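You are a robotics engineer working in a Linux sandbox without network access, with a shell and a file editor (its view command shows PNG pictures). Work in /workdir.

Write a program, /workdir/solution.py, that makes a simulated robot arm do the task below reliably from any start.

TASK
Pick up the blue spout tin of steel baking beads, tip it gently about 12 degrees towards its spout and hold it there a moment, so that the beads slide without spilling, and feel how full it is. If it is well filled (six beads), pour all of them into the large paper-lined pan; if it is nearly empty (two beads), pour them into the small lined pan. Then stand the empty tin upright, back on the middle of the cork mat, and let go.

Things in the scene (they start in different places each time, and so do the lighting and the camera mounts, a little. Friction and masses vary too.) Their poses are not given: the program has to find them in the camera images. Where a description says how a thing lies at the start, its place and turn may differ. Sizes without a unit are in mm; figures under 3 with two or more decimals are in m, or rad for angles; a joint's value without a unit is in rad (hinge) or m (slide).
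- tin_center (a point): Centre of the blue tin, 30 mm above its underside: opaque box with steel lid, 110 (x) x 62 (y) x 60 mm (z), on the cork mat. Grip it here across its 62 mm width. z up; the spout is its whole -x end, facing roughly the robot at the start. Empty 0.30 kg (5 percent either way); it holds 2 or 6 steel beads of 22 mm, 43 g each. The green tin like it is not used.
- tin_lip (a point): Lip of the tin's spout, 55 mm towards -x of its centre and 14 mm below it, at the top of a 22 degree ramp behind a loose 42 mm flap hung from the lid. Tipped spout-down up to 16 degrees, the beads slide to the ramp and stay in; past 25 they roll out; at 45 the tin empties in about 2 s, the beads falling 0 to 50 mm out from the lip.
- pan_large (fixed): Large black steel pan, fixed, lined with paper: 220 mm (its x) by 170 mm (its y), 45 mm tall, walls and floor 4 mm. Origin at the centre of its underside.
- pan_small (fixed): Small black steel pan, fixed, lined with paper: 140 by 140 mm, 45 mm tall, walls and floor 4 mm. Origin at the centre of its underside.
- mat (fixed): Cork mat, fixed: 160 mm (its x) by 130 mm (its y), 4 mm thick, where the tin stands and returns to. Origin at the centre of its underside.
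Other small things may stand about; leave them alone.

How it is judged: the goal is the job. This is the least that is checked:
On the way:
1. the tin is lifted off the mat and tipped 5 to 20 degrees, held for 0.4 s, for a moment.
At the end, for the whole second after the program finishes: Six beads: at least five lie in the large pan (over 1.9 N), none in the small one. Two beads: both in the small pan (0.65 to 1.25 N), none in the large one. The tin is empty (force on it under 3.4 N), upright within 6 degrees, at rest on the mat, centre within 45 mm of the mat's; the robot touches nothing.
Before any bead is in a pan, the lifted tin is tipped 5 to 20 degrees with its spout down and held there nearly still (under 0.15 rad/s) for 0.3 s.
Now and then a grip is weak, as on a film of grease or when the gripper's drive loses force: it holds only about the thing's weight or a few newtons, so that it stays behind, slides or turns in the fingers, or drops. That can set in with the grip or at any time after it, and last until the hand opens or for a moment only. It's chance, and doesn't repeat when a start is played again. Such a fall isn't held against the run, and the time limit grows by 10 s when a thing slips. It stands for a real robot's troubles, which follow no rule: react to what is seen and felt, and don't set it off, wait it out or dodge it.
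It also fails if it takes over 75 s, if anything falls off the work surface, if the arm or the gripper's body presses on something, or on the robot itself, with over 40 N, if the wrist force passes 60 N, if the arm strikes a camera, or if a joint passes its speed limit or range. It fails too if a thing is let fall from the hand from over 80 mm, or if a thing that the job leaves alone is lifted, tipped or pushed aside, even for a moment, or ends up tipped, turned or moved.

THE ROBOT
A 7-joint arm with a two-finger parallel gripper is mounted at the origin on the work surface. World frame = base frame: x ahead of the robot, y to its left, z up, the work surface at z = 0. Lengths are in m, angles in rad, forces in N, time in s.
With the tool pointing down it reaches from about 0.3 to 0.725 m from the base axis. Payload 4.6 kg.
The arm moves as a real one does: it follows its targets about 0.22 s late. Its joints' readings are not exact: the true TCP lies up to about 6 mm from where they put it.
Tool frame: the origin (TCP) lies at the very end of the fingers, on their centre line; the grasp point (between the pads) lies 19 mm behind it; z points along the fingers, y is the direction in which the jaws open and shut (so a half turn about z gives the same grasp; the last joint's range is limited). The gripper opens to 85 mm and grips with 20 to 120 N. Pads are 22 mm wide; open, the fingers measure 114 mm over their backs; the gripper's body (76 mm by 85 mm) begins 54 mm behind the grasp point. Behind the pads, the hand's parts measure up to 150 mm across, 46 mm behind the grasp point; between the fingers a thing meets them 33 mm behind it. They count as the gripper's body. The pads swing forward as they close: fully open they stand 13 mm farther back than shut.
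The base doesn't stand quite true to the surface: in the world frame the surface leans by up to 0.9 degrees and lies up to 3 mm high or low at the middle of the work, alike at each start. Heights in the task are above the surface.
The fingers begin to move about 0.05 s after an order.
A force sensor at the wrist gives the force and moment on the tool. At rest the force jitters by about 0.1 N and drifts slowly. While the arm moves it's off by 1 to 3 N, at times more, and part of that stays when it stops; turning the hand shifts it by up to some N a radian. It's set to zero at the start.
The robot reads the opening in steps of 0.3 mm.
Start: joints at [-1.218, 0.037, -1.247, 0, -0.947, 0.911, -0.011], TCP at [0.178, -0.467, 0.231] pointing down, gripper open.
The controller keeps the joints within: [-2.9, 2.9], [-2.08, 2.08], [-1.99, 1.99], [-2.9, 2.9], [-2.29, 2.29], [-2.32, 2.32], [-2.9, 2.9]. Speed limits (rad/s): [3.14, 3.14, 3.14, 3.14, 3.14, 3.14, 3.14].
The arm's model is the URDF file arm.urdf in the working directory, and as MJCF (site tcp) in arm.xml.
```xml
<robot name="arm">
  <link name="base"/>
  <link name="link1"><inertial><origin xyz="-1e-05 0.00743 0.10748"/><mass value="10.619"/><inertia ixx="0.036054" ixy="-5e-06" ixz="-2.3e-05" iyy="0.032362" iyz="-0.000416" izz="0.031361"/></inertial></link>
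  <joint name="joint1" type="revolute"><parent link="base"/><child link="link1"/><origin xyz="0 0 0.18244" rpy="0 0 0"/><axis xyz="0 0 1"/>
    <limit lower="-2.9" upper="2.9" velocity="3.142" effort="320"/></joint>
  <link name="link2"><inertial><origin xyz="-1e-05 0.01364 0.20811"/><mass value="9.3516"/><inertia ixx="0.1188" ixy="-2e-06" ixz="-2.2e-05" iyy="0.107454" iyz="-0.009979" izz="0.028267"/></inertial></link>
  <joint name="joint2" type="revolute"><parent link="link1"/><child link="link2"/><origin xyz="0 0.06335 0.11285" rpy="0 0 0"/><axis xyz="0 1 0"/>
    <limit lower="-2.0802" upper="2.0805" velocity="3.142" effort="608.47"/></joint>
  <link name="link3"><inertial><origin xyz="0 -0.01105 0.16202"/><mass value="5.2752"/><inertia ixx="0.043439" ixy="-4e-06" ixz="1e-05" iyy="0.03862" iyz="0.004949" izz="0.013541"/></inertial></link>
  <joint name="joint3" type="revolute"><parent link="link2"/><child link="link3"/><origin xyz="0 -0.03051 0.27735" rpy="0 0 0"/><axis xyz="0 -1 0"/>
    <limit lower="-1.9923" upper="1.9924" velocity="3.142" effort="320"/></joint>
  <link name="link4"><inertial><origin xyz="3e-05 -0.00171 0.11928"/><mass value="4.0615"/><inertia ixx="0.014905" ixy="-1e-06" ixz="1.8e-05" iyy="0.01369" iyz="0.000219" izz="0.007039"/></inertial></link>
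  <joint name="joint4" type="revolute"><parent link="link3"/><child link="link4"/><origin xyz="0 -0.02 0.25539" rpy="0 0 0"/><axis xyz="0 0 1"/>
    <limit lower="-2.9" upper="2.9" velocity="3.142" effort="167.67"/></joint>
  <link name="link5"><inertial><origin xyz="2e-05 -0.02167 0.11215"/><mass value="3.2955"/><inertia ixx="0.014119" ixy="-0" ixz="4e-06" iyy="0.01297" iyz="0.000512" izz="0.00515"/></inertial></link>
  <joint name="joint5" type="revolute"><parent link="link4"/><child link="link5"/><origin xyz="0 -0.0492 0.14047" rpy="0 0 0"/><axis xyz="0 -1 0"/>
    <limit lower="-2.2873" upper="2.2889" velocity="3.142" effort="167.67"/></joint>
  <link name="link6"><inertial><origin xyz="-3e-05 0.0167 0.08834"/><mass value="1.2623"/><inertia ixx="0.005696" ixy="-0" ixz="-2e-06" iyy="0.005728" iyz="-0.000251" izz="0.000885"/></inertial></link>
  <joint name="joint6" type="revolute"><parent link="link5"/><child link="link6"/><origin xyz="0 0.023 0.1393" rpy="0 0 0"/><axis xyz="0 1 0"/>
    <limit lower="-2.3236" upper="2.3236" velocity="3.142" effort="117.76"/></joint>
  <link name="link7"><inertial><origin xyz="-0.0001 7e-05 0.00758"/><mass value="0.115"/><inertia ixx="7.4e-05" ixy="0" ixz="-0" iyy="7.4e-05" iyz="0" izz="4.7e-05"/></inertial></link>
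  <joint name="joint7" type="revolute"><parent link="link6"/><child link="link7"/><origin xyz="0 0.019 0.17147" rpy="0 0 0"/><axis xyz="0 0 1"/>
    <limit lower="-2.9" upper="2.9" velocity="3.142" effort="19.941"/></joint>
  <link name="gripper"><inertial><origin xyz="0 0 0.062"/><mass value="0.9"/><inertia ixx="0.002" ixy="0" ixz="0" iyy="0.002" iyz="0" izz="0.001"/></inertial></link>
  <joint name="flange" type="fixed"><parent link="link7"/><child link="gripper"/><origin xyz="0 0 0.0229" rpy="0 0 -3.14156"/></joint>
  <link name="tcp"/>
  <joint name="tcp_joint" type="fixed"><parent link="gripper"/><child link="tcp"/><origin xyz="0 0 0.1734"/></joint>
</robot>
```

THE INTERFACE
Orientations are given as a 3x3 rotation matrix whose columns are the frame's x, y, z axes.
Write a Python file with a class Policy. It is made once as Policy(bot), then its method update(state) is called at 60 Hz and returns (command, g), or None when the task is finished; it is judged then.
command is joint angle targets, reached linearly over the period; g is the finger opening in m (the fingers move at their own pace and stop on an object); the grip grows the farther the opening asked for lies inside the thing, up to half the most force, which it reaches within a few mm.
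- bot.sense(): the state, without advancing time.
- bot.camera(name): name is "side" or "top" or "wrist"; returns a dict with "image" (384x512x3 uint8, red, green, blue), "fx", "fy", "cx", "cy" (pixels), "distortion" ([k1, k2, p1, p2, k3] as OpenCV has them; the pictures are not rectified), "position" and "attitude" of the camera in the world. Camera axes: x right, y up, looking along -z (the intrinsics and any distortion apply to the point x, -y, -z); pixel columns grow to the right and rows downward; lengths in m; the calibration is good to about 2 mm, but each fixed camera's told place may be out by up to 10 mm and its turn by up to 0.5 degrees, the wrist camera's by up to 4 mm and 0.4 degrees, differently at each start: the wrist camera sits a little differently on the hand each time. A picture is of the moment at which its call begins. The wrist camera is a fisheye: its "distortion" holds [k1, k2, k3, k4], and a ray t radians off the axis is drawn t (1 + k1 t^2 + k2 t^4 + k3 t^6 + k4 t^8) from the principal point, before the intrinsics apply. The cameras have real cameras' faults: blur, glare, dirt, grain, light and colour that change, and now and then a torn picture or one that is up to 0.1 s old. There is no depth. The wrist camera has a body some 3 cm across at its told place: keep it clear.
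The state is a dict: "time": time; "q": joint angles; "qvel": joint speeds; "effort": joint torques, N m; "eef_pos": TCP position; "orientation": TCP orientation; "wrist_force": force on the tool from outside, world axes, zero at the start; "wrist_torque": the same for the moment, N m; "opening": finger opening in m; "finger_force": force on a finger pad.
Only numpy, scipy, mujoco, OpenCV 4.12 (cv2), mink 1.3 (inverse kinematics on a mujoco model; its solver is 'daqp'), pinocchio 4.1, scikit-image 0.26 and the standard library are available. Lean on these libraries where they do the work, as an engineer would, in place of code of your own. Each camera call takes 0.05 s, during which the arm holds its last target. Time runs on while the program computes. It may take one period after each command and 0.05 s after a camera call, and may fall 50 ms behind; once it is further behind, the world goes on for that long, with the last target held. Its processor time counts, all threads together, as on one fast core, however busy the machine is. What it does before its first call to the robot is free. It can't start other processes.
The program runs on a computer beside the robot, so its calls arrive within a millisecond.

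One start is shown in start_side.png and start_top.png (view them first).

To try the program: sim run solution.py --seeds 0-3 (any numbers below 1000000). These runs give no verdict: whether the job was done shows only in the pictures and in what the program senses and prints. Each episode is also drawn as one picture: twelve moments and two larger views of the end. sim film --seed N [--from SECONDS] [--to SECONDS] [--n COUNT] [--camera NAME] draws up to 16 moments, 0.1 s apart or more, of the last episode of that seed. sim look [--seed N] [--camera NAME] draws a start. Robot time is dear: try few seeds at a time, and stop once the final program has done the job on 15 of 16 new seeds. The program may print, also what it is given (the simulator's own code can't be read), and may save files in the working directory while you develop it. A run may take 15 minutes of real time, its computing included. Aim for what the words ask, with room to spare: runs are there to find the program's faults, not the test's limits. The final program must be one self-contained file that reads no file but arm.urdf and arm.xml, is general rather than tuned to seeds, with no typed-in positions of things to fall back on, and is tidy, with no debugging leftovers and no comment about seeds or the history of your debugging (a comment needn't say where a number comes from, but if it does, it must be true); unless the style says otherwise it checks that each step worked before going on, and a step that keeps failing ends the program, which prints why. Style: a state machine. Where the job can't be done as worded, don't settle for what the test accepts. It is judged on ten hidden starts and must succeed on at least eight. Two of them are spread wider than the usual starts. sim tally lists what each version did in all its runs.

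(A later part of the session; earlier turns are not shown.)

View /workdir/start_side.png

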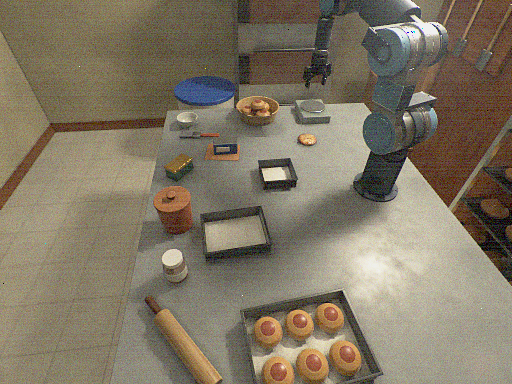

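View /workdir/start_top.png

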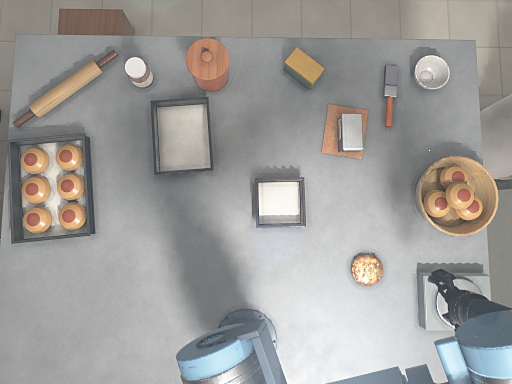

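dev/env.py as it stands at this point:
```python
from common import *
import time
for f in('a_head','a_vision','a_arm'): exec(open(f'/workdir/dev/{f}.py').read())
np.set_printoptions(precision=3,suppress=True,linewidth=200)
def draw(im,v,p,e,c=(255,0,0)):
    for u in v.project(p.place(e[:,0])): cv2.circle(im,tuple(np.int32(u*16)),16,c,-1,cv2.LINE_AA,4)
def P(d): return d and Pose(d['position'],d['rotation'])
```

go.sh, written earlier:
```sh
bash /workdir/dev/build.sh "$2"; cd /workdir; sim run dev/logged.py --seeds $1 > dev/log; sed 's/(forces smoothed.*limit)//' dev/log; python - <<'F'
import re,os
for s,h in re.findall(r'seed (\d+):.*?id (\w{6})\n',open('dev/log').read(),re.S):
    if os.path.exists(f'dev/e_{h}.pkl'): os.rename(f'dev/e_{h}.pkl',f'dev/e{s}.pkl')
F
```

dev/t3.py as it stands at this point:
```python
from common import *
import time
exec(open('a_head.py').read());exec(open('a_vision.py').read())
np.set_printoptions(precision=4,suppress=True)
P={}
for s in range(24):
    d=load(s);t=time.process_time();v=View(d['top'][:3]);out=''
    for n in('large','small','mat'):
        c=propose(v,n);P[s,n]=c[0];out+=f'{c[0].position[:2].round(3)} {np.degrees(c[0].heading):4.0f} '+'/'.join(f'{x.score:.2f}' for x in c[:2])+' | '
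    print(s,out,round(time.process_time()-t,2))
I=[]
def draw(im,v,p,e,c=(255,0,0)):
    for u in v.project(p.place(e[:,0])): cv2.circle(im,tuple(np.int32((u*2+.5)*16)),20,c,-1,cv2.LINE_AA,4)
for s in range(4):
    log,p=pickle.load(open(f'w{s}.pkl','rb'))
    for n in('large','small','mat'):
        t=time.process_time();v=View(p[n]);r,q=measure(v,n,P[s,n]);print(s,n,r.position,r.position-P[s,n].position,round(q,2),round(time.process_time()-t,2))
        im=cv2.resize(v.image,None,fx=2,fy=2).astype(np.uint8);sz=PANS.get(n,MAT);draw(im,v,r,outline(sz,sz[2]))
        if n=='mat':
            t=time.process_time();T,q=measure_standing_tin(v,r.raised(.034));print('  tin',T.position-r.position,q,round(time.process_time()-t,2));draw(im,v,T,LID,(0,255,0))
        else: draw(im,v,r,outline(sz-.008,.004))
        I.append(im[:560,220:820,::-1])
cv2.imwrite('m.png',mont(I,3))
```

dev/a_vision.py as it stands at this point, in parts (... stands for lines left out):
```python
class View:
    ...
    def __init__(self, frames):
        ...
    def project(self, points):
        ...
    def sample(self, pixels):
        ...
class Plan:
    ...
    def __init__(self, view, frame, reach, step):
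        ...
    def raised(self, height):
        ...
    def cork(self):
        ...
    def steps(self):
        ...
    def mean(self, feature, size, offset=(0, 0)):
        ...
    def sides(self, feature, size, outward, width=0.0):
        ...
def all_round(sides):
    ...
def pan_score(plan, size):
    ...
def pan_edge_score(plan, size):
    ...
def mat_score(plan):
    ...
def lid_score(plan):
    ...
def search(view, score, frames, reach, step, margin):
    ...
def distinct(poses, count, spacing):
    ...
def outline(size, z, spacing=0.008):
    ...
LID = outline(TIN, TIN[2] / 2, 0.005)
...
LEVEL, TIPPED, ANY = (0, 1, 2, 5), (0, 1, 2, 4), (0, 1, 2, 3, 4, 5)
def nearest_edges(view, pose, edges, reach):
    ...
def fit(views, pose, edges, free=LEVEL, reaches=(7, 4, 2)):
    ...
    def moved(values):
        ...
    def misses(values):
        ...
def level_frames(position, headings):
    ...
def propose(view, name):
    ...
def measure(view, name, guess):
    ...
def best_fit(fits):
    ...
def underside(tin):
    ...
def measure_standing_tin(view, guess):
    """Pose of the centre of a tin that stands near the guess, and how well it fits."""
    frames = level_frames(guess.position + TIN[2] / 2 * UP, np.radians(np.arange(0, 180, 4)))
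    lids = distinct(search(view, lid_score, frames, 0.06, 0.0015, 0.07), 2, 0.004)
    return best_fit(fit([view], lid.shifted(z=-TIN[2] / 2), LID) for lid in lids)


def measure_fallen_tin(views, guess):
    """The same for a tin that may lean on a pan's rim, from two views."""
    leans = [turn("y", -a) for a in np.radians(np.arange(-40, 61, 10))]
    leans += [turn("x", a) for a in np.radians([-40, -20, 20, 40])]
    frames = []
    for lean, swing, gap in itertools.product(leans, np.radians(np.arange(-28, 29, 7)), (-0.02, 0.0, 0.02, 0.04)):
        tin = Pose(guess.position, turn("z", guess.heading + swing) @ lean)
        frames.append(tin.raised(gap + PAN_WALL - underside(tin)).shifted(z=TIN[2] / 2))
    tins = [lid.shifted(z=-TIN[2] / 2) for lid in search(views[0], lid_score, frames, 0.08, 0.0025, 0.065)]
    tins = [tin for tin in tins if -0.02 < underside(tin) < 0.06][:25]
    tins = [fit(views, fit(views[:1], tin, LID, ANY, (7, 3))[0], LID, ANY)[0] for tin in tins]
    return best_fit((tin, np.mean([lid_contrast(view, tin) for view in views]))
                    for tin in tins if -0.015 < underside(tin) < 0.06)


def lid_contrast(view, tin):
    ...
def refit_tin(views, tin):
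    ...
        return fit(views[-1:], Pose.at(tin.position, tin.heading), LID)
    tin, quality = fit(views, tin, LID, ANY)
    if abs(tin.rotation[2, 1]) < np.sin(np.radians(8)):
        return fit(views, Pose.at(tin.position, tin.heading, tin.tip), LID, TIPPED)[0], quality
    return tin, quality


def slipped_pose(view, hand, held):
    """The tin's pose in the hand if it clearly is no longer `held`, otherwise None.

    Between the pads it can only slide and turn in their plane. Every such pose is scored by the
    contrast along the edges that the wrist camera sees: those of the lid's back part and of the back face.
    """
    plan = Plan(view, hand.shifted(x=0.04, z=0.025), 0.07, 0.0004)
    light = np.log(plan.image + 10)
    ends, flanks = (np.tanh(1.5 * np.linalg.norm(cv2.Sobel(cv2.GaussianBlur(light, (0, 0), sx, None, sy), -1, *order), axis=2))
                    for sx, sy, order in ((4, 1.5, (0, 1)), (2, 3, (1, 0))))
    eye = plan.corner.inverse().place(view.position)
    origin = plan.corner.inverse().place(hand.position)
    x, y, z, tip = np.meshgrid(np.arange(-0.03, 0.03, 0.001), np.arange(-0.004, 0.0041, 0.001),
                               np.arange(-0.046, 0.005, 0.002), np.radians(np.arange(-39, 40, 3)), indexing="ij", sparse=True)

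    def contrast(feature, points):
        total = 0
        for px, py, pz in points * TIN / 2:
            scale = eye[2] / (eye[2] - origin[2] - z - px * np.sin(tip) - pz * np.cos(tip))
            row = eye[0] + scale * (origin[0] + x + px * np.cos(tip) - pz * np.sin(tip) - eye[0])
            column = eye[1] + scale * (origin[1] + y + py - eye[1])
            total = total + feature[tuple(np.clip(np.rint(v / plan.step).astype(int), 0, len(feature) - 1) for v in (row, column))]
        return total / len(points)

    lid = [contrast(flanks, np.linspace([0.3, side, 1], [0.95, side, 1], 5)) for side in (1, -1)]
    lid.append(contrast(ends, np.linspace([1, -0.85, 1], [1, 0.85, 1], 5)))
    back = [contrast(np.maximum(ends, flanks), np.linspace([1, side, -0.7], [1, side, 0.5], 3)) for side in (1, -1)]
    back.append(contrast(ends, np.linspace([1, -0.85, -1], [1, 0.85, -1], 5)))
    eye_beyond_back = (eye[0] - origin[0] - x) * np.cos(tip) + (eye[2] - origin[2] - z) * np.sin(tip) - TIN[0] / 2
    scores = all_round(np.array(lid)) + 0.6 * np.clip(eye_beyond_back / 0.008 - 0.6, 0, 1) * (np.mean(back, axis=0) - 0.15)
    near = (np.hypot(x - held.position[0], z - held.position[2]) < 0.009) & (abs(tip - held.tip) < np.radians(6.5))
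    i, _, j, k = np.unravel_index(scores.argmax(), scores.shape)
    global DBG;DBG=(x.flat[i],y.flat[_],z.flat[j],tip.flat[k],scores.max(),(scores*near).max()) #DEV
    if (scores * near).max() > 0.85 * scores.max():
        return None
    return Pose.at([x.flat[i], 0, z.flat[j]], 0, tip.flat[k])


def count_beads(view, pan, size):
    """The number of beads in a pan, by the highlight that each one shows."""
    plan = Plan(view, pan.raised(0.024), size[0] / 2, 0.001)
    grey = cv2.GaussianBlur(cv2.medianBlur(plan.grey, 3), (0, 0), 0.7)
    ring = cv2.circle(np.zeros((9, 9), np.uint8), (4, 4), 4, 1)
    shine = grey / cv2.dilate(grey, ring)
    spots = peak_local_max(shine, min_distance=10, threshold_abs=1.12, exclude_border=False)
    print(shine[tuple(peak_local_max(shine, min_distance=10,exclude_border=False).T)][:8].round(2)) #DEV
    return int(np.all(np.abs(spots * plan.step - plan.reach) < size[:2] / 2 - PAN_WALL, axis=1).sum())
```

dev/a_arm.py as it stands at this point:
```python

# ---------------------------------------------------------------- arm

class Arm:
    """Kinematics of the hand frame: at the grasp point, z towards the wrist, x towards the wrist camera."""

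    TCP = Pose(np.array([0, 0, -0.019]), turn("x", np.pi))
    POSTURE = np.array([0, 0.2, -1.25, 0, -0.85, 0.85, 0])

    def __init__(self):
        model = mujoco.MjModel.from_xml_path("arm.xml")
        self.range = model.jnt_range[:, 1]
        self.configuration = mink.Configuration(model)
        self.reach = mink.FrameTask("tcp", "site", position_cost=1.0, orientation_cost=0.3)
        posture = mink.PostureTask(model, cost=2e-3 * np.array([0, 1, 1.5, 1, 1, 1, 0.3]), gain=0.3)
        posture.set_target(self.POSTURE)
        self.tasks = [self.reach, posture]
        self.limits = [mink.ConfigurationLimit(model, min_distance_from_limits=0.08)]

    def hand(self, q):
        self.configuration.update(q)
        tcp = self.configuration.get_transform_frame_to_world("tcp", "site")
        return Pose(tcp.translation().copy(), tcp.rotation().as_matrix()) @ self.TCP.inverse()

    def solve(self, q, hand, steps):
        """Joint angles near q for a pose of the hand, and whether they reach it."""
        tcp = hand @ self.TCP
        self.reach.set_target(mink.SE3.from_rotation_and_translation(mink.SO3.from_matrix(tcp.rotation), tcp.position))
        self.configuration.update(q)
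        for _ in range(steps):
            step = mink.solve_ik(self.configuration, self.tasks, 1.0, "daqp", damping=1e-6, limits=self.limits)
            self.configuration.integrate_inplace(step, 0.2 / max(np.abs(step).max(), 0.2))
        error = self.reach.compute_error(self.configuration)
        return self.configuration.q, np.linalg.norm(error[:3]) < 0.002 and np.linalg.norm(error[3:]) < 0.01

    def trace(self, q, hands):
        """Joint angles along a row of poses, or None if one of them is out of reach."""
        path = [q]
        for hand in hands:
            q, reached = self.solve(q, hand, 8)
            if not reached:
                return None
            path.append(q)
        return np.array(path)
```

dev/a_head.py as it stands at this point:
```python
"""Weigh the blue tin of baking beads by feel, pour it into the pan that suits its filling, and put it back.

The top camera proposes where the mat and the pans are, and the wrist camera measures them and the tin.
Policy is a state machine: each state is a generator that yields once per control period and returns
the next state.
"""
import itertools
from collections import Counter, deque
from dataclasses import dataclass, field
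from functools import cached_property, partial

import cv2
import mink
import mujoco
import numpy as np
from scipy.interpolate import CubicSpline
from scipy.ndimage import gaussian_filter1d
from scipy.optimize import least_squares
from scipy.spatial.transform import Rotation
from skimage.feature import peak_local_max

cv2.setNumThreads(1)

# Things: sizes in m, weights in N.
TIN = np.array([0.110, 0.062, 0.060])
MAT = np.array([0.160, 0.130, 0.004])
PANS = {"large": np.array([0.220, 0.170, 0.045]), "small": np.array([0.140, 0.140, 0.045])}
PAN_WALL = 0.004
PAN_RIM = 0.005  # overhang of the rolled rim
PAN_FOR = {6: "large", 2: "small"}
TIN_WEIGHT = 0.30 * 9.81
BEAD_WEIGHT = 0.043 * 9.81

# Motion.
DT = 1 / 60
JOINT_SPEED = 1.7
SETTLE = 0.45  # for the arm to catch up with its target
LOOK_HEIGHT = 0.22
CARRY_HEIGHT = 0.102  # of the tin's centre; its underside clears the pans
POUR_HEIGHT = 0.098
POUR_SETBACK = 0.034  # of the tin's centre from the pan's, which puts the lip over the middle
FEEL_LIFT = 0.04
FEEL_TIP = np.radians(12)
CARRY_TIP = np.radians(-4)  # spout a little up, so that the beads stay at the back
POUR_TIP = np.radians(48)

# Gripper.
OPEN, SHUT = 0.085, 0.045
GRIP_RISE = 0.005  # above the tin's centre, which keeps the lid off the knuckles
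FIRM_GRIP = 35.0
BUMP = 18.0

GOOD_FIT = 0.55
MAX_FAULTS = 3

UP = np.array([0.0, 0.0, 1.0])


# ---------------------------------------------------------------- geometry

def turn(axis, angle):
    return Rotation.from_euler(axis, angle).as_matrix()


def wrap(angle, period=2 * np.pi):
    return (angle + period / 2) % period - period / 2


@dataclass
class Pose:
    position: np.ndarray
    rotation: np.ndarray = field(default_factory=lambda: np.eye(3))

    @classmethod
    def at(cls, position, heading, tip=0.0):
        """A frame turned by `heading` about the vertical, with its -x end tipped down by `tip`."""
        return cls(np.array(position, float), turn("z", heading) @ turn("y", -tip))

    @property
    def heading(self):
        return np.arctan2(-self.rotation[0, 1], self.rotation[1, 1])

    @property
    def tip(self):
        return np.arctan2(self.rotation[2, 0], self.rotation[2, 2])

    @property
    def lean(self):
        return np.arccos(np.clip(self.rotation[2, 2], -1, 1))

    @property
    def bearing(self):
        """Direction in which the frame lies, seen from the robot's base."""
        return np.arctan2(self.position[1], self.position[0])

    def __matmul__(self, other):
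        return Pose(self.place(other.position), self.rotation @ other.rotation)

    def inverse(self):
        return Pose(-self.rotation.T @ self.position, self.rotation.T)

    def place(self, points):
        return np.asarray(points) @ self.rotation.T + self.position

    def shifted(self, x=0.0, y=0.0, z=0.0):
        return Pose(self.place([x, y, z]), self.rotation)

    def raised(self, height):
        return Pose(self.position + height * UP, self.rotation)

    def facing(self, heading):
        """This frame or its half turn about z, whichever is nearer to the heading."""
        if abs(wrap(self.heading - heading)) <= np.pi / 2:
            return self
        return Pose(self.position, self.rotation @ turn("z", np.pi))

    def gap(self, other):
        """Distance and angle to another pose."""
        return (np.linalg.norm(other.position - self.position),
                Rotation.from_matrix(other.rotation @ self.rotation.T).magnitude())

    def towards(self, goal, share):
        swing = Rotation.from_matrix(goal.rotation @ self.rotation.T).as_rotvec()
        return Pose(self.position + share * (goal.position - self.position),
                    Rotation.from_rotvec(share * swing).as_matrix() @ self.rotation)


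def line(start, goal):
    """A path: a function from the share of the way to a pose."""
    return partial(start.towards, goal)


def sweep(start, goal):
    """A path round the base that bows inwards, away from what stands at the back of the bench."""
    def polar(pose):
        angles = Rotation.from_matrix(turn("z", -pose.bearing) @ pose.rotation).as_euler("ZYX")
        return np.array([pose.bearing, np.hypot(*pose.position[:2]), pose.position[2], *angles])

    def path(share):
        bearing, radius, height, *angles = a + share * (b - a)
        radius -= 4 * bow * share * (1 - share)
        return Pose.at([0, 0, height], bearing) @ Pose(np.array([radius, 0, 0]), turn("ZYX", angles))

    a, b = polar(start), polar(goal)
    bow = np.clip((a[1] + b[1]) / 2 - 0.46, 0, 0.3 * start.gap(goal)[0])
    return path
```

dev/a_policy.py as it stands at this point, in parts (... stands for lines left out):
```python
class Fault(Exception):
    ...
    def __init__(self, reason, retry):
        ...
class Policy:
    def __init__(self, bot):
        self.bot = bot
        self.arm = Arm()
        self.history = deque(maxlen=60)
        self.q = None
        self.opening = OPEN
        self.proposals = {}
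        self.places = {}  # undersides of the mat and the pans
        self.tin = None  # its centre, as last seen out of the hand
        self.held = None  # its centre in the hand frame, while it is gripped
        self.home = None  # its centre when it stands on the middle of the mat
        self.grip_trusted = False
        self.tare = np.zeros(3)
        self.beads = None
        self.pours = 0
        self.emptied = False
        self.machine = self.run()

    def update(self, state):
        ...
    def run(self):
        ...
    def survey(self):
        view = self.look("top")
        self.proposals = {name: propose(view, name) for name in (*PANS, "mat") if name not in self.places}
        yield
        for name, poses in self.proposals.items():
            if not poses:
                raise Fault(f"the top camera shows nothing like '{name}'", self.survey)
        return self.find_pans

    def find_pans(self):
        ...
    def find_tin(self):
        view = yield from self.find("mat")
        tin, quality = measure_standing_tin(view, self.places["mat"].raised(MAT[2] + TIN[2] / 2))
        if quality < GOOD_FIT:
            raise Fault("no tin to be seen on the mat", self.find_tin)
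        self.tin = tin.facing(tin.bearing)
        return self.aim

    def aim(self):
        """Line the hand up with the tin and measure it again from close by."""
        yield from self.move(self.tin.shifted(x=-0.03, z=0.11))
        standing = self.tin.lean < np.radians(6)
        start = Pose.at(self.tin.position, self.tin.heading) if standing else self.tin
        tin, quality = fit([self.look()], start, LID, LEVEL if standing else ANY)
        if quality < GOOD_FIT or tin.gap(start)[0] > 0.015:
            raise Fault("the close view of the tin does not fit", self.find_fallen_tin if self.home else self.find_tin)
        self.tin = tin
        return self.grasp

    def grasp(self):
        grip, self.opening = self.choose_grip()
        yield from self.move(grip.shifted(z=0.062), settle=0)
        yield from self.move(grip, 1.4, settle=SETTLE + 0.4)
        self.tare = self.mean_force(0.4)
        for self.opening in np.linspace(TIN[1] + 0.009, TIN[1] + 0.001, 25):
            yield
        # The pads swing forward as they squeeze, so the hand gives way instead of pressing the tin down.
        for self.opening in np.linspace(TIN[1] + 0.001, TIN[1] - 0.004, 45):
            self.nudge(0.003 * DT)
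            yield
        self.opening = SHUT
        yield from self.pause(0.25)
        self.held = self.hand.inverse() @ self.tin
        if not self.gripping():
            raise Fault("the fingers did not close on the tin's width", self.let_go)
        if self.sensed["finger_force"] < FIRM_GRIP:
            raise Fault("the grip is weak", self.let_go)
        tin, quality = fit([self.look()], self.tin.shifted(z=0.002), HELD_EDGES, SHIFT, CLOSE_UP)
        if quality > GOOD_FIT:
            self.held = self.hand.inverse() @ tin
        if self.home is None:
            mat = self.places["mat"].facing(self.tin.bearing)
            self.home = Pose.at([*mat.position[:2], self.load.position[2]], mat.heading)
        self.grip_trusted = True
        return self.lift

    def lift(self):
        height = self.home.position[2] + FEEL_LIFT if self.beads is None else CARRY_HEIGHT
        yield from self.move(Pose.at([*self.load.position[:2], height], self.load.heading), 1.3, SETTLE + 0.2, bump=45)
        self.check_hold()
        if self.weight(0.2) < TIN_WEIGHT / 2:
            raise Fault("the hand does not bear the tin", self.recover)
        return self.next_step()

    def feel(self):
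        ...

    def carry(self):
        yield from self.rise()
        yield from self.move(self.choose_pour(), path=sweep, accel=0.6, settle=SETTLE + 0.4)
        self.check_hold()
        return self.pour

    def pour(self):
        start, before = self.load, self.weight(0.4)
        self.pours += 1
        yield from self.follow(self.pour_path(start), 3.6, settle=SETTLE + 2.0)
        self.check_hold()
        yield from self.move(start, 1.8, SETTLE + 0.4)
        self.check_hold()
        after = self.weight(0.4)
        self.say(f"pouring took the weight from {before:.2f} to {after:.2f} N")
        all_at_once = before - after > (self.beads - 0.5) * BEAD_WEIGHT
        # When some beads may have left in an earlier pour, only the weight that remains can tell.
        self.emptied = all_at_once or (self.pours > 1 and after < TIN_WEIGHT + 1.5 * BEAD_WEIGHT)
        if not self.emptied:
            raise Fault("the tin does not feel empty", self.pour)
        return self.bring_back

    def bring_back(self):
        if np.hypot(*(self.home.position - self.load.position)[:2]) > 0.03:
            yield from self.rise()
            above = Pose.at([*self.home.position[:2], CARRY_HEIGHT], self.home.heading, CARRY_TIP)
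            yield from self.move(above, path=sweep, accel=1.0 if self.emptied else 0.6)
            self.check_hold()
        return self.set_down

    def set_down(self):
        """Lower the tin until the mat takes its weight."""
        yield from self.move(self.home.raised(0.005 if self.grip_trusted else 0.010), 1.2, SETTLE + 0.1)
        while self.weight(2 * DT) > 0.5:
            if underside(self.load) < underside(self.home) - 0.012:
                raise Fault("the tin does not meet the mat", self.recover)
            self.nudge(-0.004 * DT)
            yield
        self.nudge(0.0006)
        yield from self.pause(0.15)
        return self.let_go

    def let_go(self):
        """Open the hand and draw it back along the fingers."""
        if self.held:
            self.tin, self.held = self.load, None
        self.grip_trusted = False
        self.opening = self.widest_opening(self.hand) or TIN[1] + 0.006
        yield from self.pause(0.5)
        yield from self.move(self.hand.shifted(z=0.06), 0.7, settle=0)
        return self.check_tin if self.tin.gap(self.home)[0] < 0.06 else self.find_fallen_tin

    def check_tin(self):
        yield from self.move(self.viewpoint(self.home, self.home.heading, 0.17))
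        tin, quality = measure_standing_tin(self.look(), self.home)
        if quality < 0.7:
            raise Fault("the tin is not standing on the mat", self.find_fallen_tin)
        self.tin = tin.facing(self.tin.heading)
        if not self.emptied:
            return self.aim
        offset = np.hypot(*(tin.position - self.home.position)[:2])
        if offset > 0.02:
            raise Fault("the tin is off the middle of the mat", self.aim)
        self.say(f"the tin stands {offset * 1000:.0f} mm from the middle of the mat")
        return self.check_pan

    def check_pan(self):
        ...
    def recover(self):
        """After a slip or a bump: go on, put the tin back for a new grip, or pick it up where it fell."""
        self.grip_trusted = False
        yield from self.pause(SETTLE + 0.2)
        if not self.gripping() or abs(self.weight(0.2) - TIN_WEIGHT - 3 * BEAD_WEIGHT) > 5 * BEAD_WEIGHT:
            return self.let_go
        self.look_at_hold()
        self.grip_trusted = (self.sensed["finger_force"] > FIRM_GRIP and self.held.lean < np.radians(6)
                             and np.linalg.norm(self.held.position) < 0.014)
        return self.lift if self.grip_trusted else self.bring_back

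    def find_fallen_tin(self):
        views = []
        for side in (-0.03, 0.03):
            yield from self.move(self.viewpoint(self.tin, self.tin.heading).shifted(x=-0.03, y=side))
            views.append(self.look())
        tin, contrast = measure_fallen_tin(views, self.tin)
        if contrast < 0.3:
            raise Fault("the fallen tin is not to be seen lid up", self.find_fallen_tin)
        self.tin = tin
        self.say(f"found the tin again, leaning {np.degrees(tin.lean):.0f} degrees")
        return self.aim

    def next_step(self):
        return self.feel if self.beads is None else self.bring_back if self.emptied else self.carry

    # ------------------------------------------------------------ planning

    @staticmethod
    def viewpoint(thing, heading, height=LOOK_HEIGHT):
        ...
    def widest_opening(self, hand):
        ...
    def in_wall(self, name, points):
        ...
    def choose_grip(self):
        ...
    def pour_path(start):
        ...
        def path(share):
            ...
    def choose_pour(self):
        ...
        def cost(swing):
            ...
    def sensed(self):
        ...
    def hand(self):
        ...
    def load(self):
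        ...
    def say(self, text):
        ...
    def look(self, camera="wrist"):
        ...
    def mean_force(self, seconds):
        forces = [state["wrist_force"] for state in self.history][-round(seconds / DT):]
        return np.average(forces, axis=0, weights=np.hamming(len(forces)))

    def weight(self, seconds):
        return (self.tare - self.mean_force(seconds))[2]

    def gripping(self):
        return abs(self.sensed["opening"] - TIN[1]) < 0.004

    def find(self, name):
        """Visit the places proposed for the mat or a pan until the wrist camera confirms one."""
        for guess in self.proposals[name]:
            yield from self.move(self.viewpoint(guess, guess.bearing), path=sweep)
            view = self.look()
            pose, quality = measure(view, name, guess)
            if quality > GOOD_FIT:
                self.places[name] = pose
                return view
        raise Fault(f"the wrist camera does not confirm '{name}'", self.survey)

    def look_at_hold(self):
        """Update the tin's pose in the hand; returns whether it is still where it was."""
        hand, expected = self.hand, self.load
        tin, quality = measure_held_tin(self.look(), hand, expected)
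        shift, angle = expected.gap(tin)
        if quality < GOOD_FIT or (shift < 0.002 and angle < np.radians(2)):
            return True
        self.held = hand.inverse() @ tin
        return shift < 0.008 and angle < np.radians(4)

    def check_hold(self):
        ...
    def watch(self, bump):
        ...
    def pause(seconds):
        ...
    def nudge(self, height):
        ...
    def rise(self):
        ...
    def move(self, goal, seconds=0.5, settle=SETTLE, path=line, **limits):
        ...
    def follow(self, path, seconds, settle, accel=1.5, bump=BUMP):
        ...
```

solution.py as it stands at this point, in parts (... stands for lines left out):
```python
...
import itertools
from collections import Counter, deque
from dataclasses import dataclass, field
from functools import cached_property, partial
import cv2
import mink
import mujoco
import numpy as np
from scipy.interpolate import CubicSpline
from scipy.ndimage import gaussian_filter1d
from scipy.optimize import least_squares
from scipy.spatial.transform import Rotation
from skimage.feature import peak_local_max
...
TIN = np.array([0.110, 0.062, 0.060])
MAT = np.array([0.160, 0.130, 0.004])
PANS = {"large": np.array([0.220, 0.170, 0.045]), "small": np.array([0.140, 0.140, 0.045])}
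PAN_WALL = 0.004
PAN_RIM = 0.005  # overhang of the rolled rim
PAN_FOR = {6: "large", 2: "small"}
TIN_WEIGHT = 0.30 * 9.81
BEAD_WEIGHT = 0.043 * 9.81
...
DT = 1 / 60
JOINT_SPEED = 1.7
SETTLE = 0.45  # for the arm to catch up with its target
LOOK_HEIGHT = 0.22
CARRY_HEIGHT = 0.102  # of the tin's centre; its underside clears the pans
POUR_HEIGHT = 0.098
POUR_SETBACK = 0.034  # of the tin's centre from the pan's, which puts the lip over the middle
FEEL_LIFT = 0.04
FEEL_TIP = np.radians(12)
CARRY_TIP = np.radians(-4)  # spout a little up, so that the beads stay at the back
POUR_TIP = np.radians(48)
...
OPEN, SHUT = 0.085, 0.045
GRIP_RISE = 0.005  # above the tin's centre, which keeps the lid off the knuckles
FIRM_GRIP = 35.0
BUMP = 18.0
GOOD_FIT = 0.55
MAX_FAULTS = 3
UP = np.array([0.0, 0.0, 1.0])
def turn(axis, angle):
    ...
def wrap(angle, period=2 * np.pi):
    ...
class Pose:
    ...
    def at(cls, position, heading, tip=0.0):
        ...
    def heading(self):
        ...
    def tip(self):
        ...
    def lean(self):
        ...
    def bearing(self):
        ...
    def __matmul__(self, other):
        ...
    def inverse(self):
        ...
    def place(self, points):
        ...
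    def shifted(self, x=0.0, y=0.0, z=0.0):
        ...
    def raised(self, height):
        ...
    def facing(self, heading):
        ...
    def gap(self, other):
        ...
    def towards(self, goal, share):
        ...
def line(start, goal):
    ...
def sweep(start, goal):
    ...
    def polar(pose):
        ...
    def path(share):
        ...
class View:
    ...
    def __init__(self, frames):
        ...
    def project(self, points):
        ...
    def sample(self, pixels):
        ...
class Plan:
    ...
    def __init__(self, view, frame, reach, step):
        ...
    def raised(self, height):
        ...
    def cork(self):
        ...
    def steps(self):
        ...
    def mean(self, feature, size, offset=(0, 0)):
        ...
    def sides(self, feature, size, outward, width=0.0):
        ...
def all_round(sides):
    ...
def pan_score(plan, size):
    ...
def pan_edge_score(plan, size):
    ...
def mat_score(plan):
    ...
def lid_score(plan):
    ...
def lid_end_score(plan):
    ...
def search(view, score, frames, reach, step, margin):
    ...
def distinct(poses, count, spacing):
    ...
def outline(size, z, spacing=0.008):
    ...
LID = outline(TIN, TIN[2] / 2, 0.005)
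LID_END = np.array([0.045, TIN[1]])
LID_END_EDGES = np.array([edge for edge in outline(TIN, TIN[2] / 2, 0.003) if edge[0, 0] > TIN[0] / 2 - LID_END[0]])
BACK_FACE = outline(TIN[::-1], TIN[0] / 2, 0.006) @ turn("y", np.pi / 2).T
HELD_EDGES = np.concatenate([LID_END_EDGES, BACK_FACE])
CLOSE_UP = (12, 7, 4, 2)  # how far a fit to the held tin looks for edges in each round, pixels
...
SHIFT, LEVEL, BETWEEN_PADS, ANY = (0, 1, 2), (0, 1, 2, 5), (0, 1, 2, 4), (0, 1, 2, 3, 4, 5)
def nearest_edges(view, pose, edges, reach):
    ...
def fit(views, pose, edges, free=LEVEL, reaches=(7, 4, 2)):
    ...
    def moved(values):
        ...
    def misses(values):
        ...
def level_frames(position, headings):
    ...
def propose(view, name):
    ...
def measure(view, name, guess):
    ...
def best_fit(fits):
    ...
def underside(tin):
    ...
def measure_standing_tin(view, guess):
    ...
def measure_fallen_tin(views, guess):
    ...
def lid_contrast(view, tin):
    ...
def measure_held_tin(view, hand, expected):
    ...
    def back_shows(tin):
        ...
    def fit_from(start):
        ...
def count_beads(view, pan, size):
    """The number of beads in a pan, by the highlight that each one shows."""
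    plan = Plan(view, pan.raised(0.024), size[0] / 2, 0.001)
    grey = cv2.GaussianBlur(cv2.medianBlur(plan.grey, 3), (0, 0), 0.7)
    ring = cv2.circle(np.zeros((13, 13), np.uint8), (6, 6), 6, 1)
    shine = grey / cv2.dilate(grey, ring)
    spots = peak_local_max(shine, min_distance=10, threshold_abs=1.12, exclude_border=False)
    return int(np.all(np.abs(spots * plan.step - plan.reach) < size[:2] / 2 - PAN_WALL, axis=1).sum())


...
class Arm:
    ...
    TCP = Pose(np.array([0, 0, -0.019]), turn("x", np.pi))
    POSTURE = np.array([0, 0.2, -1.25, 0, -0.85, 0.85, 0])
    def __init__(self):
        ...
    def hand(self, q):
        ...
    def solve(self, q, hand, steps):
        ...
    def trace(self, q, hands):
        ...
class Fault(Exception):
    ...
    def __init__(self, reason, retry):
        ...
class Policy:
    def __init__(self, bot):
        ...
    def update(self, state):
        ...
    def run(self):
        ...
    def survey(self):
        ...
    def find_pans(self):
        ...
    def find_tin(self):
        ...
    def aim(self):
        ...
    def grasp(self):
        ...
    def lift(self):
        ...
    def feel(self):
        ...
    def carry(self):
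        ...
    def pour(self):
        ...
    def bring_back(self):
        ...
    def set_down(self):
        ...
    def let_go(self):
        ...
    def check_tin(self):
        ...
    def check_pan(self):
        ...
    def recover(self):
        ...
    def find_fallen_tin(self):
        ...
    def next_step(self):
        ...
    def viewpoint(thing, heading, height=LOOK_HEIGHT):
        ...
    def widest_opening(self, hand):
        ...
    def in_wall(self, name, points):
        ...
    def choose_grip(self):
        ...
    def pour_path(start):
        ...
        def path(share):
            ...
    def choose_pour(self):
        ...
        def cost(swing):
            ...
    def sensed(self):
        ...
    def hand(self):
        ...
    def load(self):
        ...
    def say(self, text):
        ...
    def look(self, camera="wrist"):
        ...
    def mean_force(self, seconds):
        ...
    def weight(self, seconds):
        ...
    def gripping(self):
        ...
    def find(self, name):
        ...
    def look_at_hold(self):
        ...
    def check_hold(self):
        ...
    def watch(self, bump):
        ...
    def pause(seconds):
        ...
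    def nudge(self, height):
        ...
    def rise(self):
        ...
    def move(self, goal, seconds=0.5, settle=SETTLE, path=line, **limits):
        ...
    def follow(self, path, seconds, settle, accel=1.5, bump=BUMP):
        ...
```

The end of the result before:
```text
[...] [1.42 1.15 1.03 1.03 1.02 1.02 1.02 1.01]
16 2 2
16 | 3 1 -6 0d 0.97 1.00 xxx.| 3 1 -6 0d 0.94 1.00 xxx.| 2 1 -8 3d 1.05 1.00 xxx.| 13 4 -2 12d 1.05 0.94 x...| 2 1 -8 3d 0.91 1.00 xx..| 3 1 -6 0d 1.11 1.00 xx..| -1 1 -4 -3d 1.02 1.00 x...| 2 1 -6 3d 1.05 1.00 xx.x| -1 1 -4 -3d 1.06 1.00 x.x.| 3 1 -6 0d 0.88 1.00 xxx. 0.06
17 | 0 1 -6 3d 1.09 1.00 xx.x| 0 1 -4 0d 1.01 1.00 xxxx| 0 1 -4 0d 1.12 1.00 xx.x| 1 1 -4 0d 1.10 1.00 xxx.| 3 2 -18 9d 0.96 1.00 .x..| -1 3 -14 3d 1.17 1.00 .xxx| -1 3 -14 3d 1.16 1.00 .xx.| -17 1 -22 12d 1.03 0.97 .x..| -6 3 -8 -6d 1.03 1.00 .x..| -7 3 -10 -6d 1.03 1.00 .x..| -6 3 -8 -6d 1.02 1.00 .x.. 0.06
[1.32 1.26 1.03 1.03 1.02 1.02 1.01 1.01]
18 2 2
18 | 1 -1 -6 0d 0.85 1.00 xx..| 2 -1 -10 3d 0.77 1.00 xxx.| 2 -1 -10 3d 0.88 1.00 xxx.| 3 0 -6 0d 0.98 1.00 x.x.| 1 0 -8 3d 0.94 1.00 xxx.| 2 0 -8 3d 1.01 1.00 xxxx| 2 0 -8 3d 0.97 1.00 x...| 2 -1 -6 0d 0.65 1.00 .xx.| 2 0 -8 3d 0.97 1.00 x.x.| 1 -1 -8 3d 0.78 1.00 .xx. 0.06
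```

```bash
cd /workdir/dev; python - <<'E'
s=open('a_vision.py').read()
a=s.index("def slipped_pose");b=s.index("def count_beads")
s=s[:a]+'''class HoldSight:
    """How the tin sits in the hand, from a wrist view.

    Between the pads it can only slide and turn in their plane. Each such pose is scored by the contrast
    along the edges that the camera sees: those of the lid's back part, and those of the back face.
    """

    x, y, z, tip = np.ix_(np.arange(-0.04, 0.04, 0.001), np.arange(-0.004, 0.0041, 0.001),
                          np.arange(-0.046, 0.003, 0.002), np.radians(np.arange(-40, 41, 4)))

    def __init__(self, view, hand):
        self.plan = Plan(view, hand.shifted(x=0.04, z=0.025), 0.07, 0.0004)
        self.eye, self.corner = hand.inverse().place([view.position, self.plan.corner.position])
        ends, flanks = self.steps((0, 1), (4, 1.5)), self.steps((1, 0), (2, 3))
        lid = [self.contrast(flanks, [0.3, side, 1], [0.95, side, 1]) for side in (1, -1)]
        lid.append(self.contrast(ends, [1, -0.85, 1], [1, 0.85, 1]))
        back = [self.contrast(np.maximum(ends, flanks), [1, side, -0.7], [1, side, 0.5]) for side in (1, -1)]
        back.append(self.contrast(ends, [1, -0.85, -1], [1, 0.85, -1]))
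        eye_along = (self.eye[0] - self.x) * np.cos(self.tip) + (self.eye[2] - self.z) * np.sin(self.tip)
        back_shows = np.clip((eye_along - TIN[0] / 2) / 0.008 - 0.6, 0, 1)
        self.lid = all_round(np.array(lid))
        self.whole = self.lid + 0.5 * back_shows * (all_round(np.array(back)) - 0.1)

    def steps(self, order, blur):
        light = cv2.GaussianBlur(np.log(self.plan.image + 10), (0, 0), sigmaX=blur[0], sigmaY=blur[1])
        return np.tanh(2 * np.linalg.norm(cv2.Sobel(light, -1, *order), axis=2))

    def contrast(self, steps, start, end):
        """For every pose, the mean step along an edge whose ends are given in half sizes of the tin."""
        values = []
        for along, across, up in np.linspace(start, end, 5) * TIN / 2:
            point = (self.x + along * np.cos(self.tip) - up * np.sin(self.tip), self.y + across,
                     self.z + along * np.sin(self.tip) + up * np.cos(self.tip))
            scale = (self.corner[2] - self.eye[2]) / (point[2] - self.eye[2])
            spot = ((self.eye[i] + scale * (point[i] - self.eye[i]) - self.corner[i]) / self.plan.step for i in (0, 1))
            values.append(steps[tuple(np.rint(index).astype(int).clip(0, len(steps) - 1) for index in spot)])
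        return np.mean(values, axis=0)

    def near(self, held, along, up):
        return ((abs(self.x - held.position[0]) < along) & (abs(self.z - held.position[2]) < up)
                & (abs(self.tip - held.tip) < np.radians(2.1)))

    def best(self, scores):
        i, _, j, k = np.unravel_index(scores.argmax(), scores.shape)
        return Pose.at([self.x.flat[i], 0, self.z.flat[j]], 0, self.tip.flat[k])

    def refined(self, held):
        return self.best(self.whole * self.near(held, 0.007, 0.011))

    def agrees(self, held):
        self.ratio=(self.lid * self.near(held, 0.0035, 0.005)).max() / self.lid.max() #DEV
        return (self.lid * self.near(held, 0.0035, 0.005)).max() > 0.72 * self.lid.max()

    def slipped(self, held):
        """The likeliest pose after a slip from `held`; its tip is only rough."""
        return self.best(self.whole - 8 * abs(self.x - held.position[0]))


'''+s[b:]
s=s.replace("np.zeros((9, 9), np.uint8), (4, 4), 4, 1)","np.zeros((13, 13), np.uint8), (6, 6), 6, 1)").replace("min_distance=10, threshold_abs=1.12,","min_distance=13, threshold_abs=1.1,").replace("min_distance=10","min_distance=13")
open('a_vision.py','w').write(s)
E
cat > t5.py <<'E'
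from env import *
import sys
for s in eval(sys.argv[1]):
    log,pics,pl,b=ep(s);out=''
    if pics[-1]['state']=='check_pan': n=PAN_FOR[b];print(s,b,count_beads(View(pics[-1]['frames']),P(pl[n]),PANS[n]))
    for p in pics:
        if p['held']:
            t=time.process_time();H=HoldSight(View(p['frames']),P(p['hand']));t=time.process_time()-t
            if p['state']=='grasp': h=H.refined(P(p['held']));out+=f"\n   G{(P(p['held']).position*1e3).round()}>{h.position*1e3}"
            H.agrees(h);out+=f'| {H.ratio:.2f} (';r=[]
            for w in(Pose.at([0,0,-.012],0),Pose.at([.008,0,0],0),Pose.at([0,0,0],0,.14),Pose.at([0,0,0],0,-.14)):
                H.agrees(h@w);r.append(H.ratio)
            e=H.slipped(h);out+=f'{np.median(r):.1f}) {e.position[2]*1e3:.0f},{np.degrees(e.tip):.0f}d '
    print(s,out,round(t,2))
E
python t5.py "[8,9,10,11,12,13,14,16,17,18]"
```

```text
[1.23 1.18 1.06 1.04 1.02 1.02 1.02 1.01]
8 2 2
8 
   G[ 0.  0. -5.]>[ 3.  0. -6.]| 1.00 (0.7) -6,0d | 1.00 (0.7) -6,0d | 0.98 (0.7) -10,4d | 1.00 (0.8) -6,0d | 0.94 (0.6) -8,4d | 1.00 (0.8) -6,0d | 0.98 (0.7) -4,0d  0.08
[1.45 1.39 1.03 1.02 1.01 1.01 1.01 1.01]
9 2 2
9 
   G[ 0.  0. -5.]>[ 3.  0. -4.]| 1.00 (0.8) -8,4d | 0.93 (0.7) -6,0d | 0.97 (0.8) -6,0d | 1.00 (0.8) -8,4d | 0.95 (0.6) -6,0d | 0.96 (0.9) -8,4d | 0.97 (0.7) -4,0d  0.07
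[1.37 1.15 1.02 1.02 1.02 1.01 1.01 1.01]
10 2 2
10 
   G[ 0.  0. -5.]>[ 2.  0. -2.]| 1.00 (0.8) -2,0d | 0.97 (0.8) -2,0d | 0.99 (0.8) -6,4d | 1.00 (0.6) 2,0d | 1.00 (0.6) -2,0d | 1.00 (0.7) 2,0d | 1.00 (0.6) -2,0d  0.08
[1.52 1.46 1.36 1.34 1.33 1.22 1.02 1.02]
11 6 6
11 
   G[ 0.  0. -5.]>[1. 0. 0.]| 1.00 (0.7) 0,0d | 0.99 (0.7) -4,0d | 0.98 (0.7) -6,0d | 0.97 (0.8) -6,0d | 1.00 (0.9) 0,0d | 0.94 (0.8) -6,0d | 0.96 (0.7) -4,0d  0.08
[1.61 1.6  1.53 1.22 1.21 1.16 1.08 1.03]
12 6 6
12 
   G[ 0.  0. -5.]>[ 3.  0. -6.]| 1.00 (0.8) -6,0d | 1.00 (0.8) -8,4d | 0.99 (0.8) -10,4d | 1.00 (0.7) -6,0d | 1.00 (0.6) -8,0d | 0.99 (0.7) -6,0d | 0.98 (0.7) -6,0d  0.08
[1.29 1.19 1.05 1.04 1.03 1.03 1.02 1.02]
13 2 2
13 
   G[ 0.  0. -5.]>[ 0.  0. -4.]| 1.00 (0.6) -8,4d | 1.00 (0.7) -8,4d | 0.99 (0.7) -10,4d | 1.00 (0.6) -10,4d | 1.00 (0.7) -6,4d | 0.99 (0.6) -10,4d | 0.98 (0.7) -10,4d  0.07
[1.38 1.32 1.04 1.04 1.03 1.02 1.02 1.02]
14 2 2
14 
   G[-0.  0. -7.]>[ 3.  0. -4.]| 1.00 (0.7) -4,0d | 0.99 (0.7) -4,0d 
   G[-0.  0. -7.]>[ 3.  0. -6.]| 1.00 (0.7) -6,0d | 0.98 (0.6) -4,0d | 0.96 (0.7) -4,0d | 0.90 (0.8) 2,4d | 1.00 (0.6) -4,0d | 0.90 (0.8) -2,12d | 1.00 (0.6) -4,0d  0.08
[1.42 1.35 1.05 1.03 1.03 1.01 1.01 1.01]
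16 2 2
16 
   G[ 0. -0. -7.]>[ 3.  0. -6.]| 1.00 (0.8) -6,0d | 1.00 (0.7) -6,0d | 1.00 (0.7) -6,0d | 0.97 (0.8) -6,0d 
   G[-1.  0. -7.]>[ 2.  0. -6.]| 1.00 (0.8) -8,4d | 1.00 (0.8) -6,0d | 0.93 (0.8) -4,-4d | 1.00 (0.8) -8,4d | 0.93 (0.8) -4,-4d | 0.98 (0.8) -6,0d  0.07
17 
   G[-0. -0. -7.]>[-1.  0. -4.]| 1.00 (0.7) -4,0d | 0.96 (0.8) -4,0d | 1.00 (0.7) -4,0d | 1.00 (0.6) -4,0d 
   G[-1. -1. -7.]>[ -3.   0. -14.]| 1.00 (0.8) -16,4d | 0.96 (0.7) -16,4d | 0.96 (0.7) -14,4d | 0.97 (0.8) -24,24d | 0.99 (0.8) -6,-8d | 0.99 (0.8) -6,-8d | 0.99 (0.8) -6,-8d  0.08
[1.49 1.46 1.03 1.03 1.02 1.02 1.02 1.02]
18 2 2
18 
   G[ 0.  0. -7.]>[ 1.  0. -6.]| 1.00 (0.7) -6,0d | 1.00 (0.7) -10,4d | 1.00 (0.8) -10,4d | 0.96 (0.7) -4,0d 
   G[-0.  0. -7.]>[ 0.  0. -4.]| 0.95 (0.7) -4,-4d | 0.99 (0.8) -8,4d | 0.97 (0.7) -4,0d | 1.00 (0.6) -6,0d | 0.97 (0.7) -4,0d | 1.00 (0.6) -8,4d  0.07
```

```bash
cd /workdir/dev; grep -c HoldSight a_vision.py a_policy.py; python - <<'E'
def rep(s,a,b):
    assert a in s,a
    return s.replace(a,b)
def cut(s,a,b,new):
    i=s.index(a);j=s.index(b,i);return s[:i]+new+s[j:]
s=open('a_vision.py').read();s=rep(s,"0.72 * self.lid","0.82 * self.lid");open('a_vision.py','w').write(s)
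s=open('a_arm.py').read();s=rep(s,"1, 1, 0.3]","1, 1, 0.15]");open('a_arm.py','w').write(s)
s=open('a_head.py').read();s=rep(s,"MAX_FAULTS = 3\n","MAX_FAULTS = 3\nTIME_LIMIT = 75.0\n");s=rep(s,"GRIP_RISE = 0.005","GRIP_RISE = 0.004");open('a_head.py','w').write(s)
p=open('a_policy.py').read()
p=rep(p,' if name not in self.places}','}')
p=rep(p,'''        self.tin = tin.facing(tin.bearing)
''','''        self.tin, mat = tin.facing(tin.bearing), self.places["mat"].facing(tin.bearing)
        self.home = Pose.at([*mat.position[:2], tin.position[2]], mat.heading)
''')
p=rep(p,'''        view = yield from self.find("mat")
        tin, quality = measure_standing_tin(view,''','''        yield from self.find("mat")
        tin, quality = measure_standing_tin(self.views[0],''')
p=cut(p,"        standing = self.tin.lean","        self.tin = tin\n",'''        tin, quality = refit_tin([*self.views, self.look()], self.tin)
        if quality < GOOD_FIT or tin.gap(self.tin)[0] > 0.015:
            raise Fault("the close view of the tin does not fit", self.relocate())
''')
p=cut(p,"        tin, quality = fit([self.look()], self.tin.shifted","        self.grip_trusted = True",'''        self.held = HoldSight(self.look(), self.hand).refined(self.held)
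        if self.on_mat() and self.tin.lean < 0.01:
            self.home.position[2] = self.load.position[2]
''')
p=rep(p,"        return self.next_step()\n",'''        if self.emptied or np.linalg.norm(self.held.position) > 0.018:  # too far off centre to pour with
            return self.bring_back
        return self.feel if self.beads is None else self.carry
''')
p=rep(p,"FEEL_LIFT if self.beads is None else","FEEL_LIFT if self.beads is None and self.on_mat() else")
p=cut(p,"    def next_step","    # -----",'''    def relocate(self):
        """The state that looks for the tin where it was last known to be."""
        return self.check_tin if self.on_mat() else self.find_fallen_tin

    def on_mat(self):
        return np.hypot(*(self.tin.position - self.home.position)[:2]) < 0.05

''')
p=rep(p,"return self.check_tin if self.tin.gap(self.home)[0] < 0.06 else self.find_fallen_tin","return self.relocate()")
p=cut(p,"    def pour(self)","    def bring_back",'''    def pour(self):
        start, before = self.load, self.weight(0.4)
        self.pours += 1
        yield from self.follow(self.pour_path(start), 3.6, settle=SETTLE + 2.0)
        self.check_hold()
        self.emptied = self.feels_empty(before)
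        yield from self.move(start, 1.8, SETTLE + 0.4)
        self.check_hold()
        self.say(f"pouring took the weight from {before:.2f} to {self.weight(0.4):.2f} N")
        self.emptied = self.feels_empty(before)
        if not self.emptied:
            raise Fault("the tin does not feel empty", self.pour)
        return self.bring_back

''')
p=rep(p,'''    def gripping(self''','''    def feels_empty(self, before):
        """All the beads' weight left in this pour, or, after an earlier one, about the bare tin remains."""
        now = self.weight(0.4)
        if self.pours == 1:
            return before - now > (self.beads - 0.5) * BEAD_WEIGHT
        return now < TIN_WEIGHT + 1.7 * BEAD_WEIGHT or before - now > (self.beads - 0.5) * BEAD_WEIGHT

    def gripping(self''')
p=cut(p,"        yield from self.move(self.home.raised","        self.nudge(0.0006)",'''        gap, speed = (0.005, 0.004) if self.grip_trusted else (0.015, 0.008)
        yield from self.move(self.home.raised(gap), 1.2, SETTLE + 0.1)
        while self.weight(2 * DT) > 0.5:
            if self.hand.position[2] < self.home.position[2] - 0.008:
                raise Fault("the mat is not to be felt", self.let_go)
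            self.nudge(-speed * DT)
            yield
''')
p=rep(p,"self.nudge(0.0006)","self.nudge(0.15 * speed)  # take back most of the way by which the arm lags its target")
p=rep(p,"        tin, quality = measure_standing_tin(self.look(), self.home)","        self.views = [self.look()]\n        tin, quality = measure_standing_tin(self.views[0], self.home)")
p=rep(p,"        return self.check_pan\n",'        return self.check_pan if self.sensed["time"] < TIME_LIMIT - 6 else None\n')
p=cut(p,"        if not self.gripping() or abs(self.weight","    def find_fallen",'''        if not self.gripping() or not self.bearing_tin():
            return self.let_go
        sight = HoldSight(self.look(), self.hand)
        if sight.agrees(self.held):
            self.grip_trusted = self.sensed["finger_force"] > FIRM_GRIP
            self.held = sight.refined(self.held)
        else:
            self.held = sight.slipped(self.held)
        return self.lift if self.grip_trusted else self.bring_back

''')
p=rep(p,"        views = []\n","        self.views = []\n");p=rep(p,"            views.append","            self.views.append");p=rep(p,"fallen_tin(views,","fallen_tin(self.views,")
p=rep(p,'''            view = self.look()
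            pose, quality = measure(view,''','''            self.views = [self.look()]
            pose, quality = measure(self.views[0],''');p=rep(p,"                return view\n","                return\n")
p=rep(p,"        self.places = {}","        self.views = []  # the latest wrist views from above\n        self.places = {}")
p=cut(p,"    def look_at_hold","    def watch",'''    def bearing_tin(self):
        return self.weight(0.2) > TIN_WEIGHT / 2

    def check_hold(self):
        if not self.bearing_tin():
            raise Fault("the hand does not bear the tin", self.recover)
        if not HoldSight(self.look(), self.hand).agrees(self.held):
            raise Fault("the tin has slipped in the fingers", self.recover)

''')
p=rep(p,'''        if self.weight(0.2) < TIN_WEIGHT / 2:
            raise Fault("the hand does not bear the tin", self.recover)
''','')
p=p.replace("bearing_tin","feels_tin")
open('a_policy.py','w').write(p)
E
bash go.sh 15-21 "{15:('carry',2.6,.066,.5),16:('carry',2.0,.066,.5),17:('pour',1.7,.066,.5),18:('carry',3.4,.066,.5),19:('bring_back',0.7,.066,.5),20:('carry',2.0,.0625,.07),21:('pour',3.0,.0622,.1)}"
```

```text
a_vision.py:1
a_policy.py:0
seed 15: stopped at 28.81 s: the force at the wrist passed 60 N (28.81 s, 1.55 s of it while the program computed)
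  peaks : {'wrist_N': 60.27, 'joint_speed': 0.38}
  printed:
    id edfb4a
    inject ('carry', 2.6, 0.066, 0.5)
     16.8 s  the tipped tin weighs 5.61 N: 6 beads, for the large pan
    injected 19.37
     19.4 s  carry: the grip has weakened
     23.4 s  found the tin again, leaning 21 degrees
seed 16: ran (57.66 s, 1.88 s of it while the program computed)
  peaks : {'wrist_N': 14.45, 'joint_speed': 0.52}
  printed:
    id dd77b7
    inject ('carry', 2.0, 0.066, 0.5)
     18.0 s  the tipped tin weighs 3.77 N: 2 beads, for the small pan
    injected 20.02
     20.1 s  carry: the grip has weakened
     24.1 s  found the tin again, leaning 2 degrees
     45.4 s  pouring took the weight from 3.86 to 3.18 N
     53.8 s  the tin stands 2 mm from the middle of the mat
     56.1 s  finished: 2 of 2 beads seen in the small pan
seed 17: ran (63.27 s, 2.83 s of it while the program computed)
  peaks : {'wrist_N': 20.71, 'joint_speed': 0.43}
  printed:
    id e67a15
    inject ('pour', 1.7, 0.066, 0.5)
     16.6 s  the tipped tin weighs 5.64 N: 6 beads, for the large pan
    injected 22.82
     22.9 s  pour: the grip has weakened
     26.8 s  found the tin again, leaning 18 degrees
     26.8 s  aim: the move is out of the arm's reach
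     31.9 s  found the tin again, leaning 19 degrees
     51.1 s  pouring took the weight from 5.72 to 3.17 N
     59.6 s  the tin stands 3 mm from the middle of the mat
     61.7 s  finished: 6 of 6 beads seen in the large pan
seed 18: ran (54.87 s, 2.1 s of it while the program computed)
  peaks : {'wrist_N': 14.03, 'joint_speed': 0.53}
  printed:
    id a2ae8e
    inject ('carry', 3.4, 0.066, 0.5)
     16.9 s  the tipped tin weighs 4.00 N: 2 beads, for the small pan
    injected 20.28
     20.4 s  carry: the grip has weakened
     24.3 s  found the tin again, leaning 3 degrees
     43.8 s  pouring took the weight from 3.76 to 3.03 N
     51.3 s  the tin stands 4 mm from the middle of the mat
     53.3 s  finished: 2 of 2 beads seen in the small pan
seed 19: ran (62.08 s, 2.03 s of it while the program computed)
  peaks : {'wrist_N': 19.33, 'joint_speed': 0.52}
  printed:
    id e772eb
    inject ('bring_back', 0.7, 0.066, 0.5)
      8.0 s  find_pans: the wrist camera does not confirm 'large'
     24.2 s  the tipped tin weighs 5.73 N: 6 beads, for the large pan
     38.0 s  pouring took the weight from 5.65 to 3.05 N
    injected 38.69
     38.8 s  bring_back: the grip has weakened
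     42.7 s  found the tin again, leaning 35 degrees
     58.4 s  the tin stands 3 mm from the middle of the mat
     60.5 s  finished: 6 of 6 beads seen in the large pan
seed 20: ran (59.95 s, 0.9 s of it while the program computed)
  peaks : {'wrist_N': 17.97, 'joint_speed': 0.37}
  printed:
    id 164040
    inject ('carry', 2.0, 0.0625, 0.07)
     16.8 s  the tipped tin weighs 4.17 N: 2 beads, for the small pan
    injected 18.85
     18.9 s  carry: the grip has weakened
     48.6 s  pouring took the weight from 3.89 to 3.08 N
     56.7 s  the tin stands 3 mm from the middle of the mat
     58.4 s  finished: 2 of 2 beads seen in the small pan
seed 21: ran (59.53 s, 1.6 s of it while the program computed)
  peaks : {'wrist_N': 16.31, 'joint_speed': 0.48}
  printed:
    id ef9bfe
    inject ('pour', 3.0, 0.0622, 0.1)
     17.3 s  the tipped tin weighs 5.55 N: 6 beads, for the large pan
    injected 24.32
     24.4 s  pour: the grip has weakened
     28.6 s  found the tin again, leaning 33 degrees
     48.0 s  pouring took the weight from 3.16 to 3.16 N
     56.2 s  the tin stands 5 mm from the middle of the mat
     58.0 s  finished: 6 of 6 beads seen in the large pan
seed 15 drawn, picture: /workdir/pics/film_51_15.png
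seed 16 drawn, picture: /workdir/pics/film_51_16.png
seed 17 drawn, picture: /workdir/pics/film_51_17.png
seed 18 drawn, picture: /workdir/pics/film_51_18.png
seed 19 drawn, picture: /workdir/pics/film_51_19.png
seed 20 drawn, picture: /workdir/pics/film_51_20.png
seed 21 drawn, picture: /workdir/pics/film_51_21.png
7 run
```

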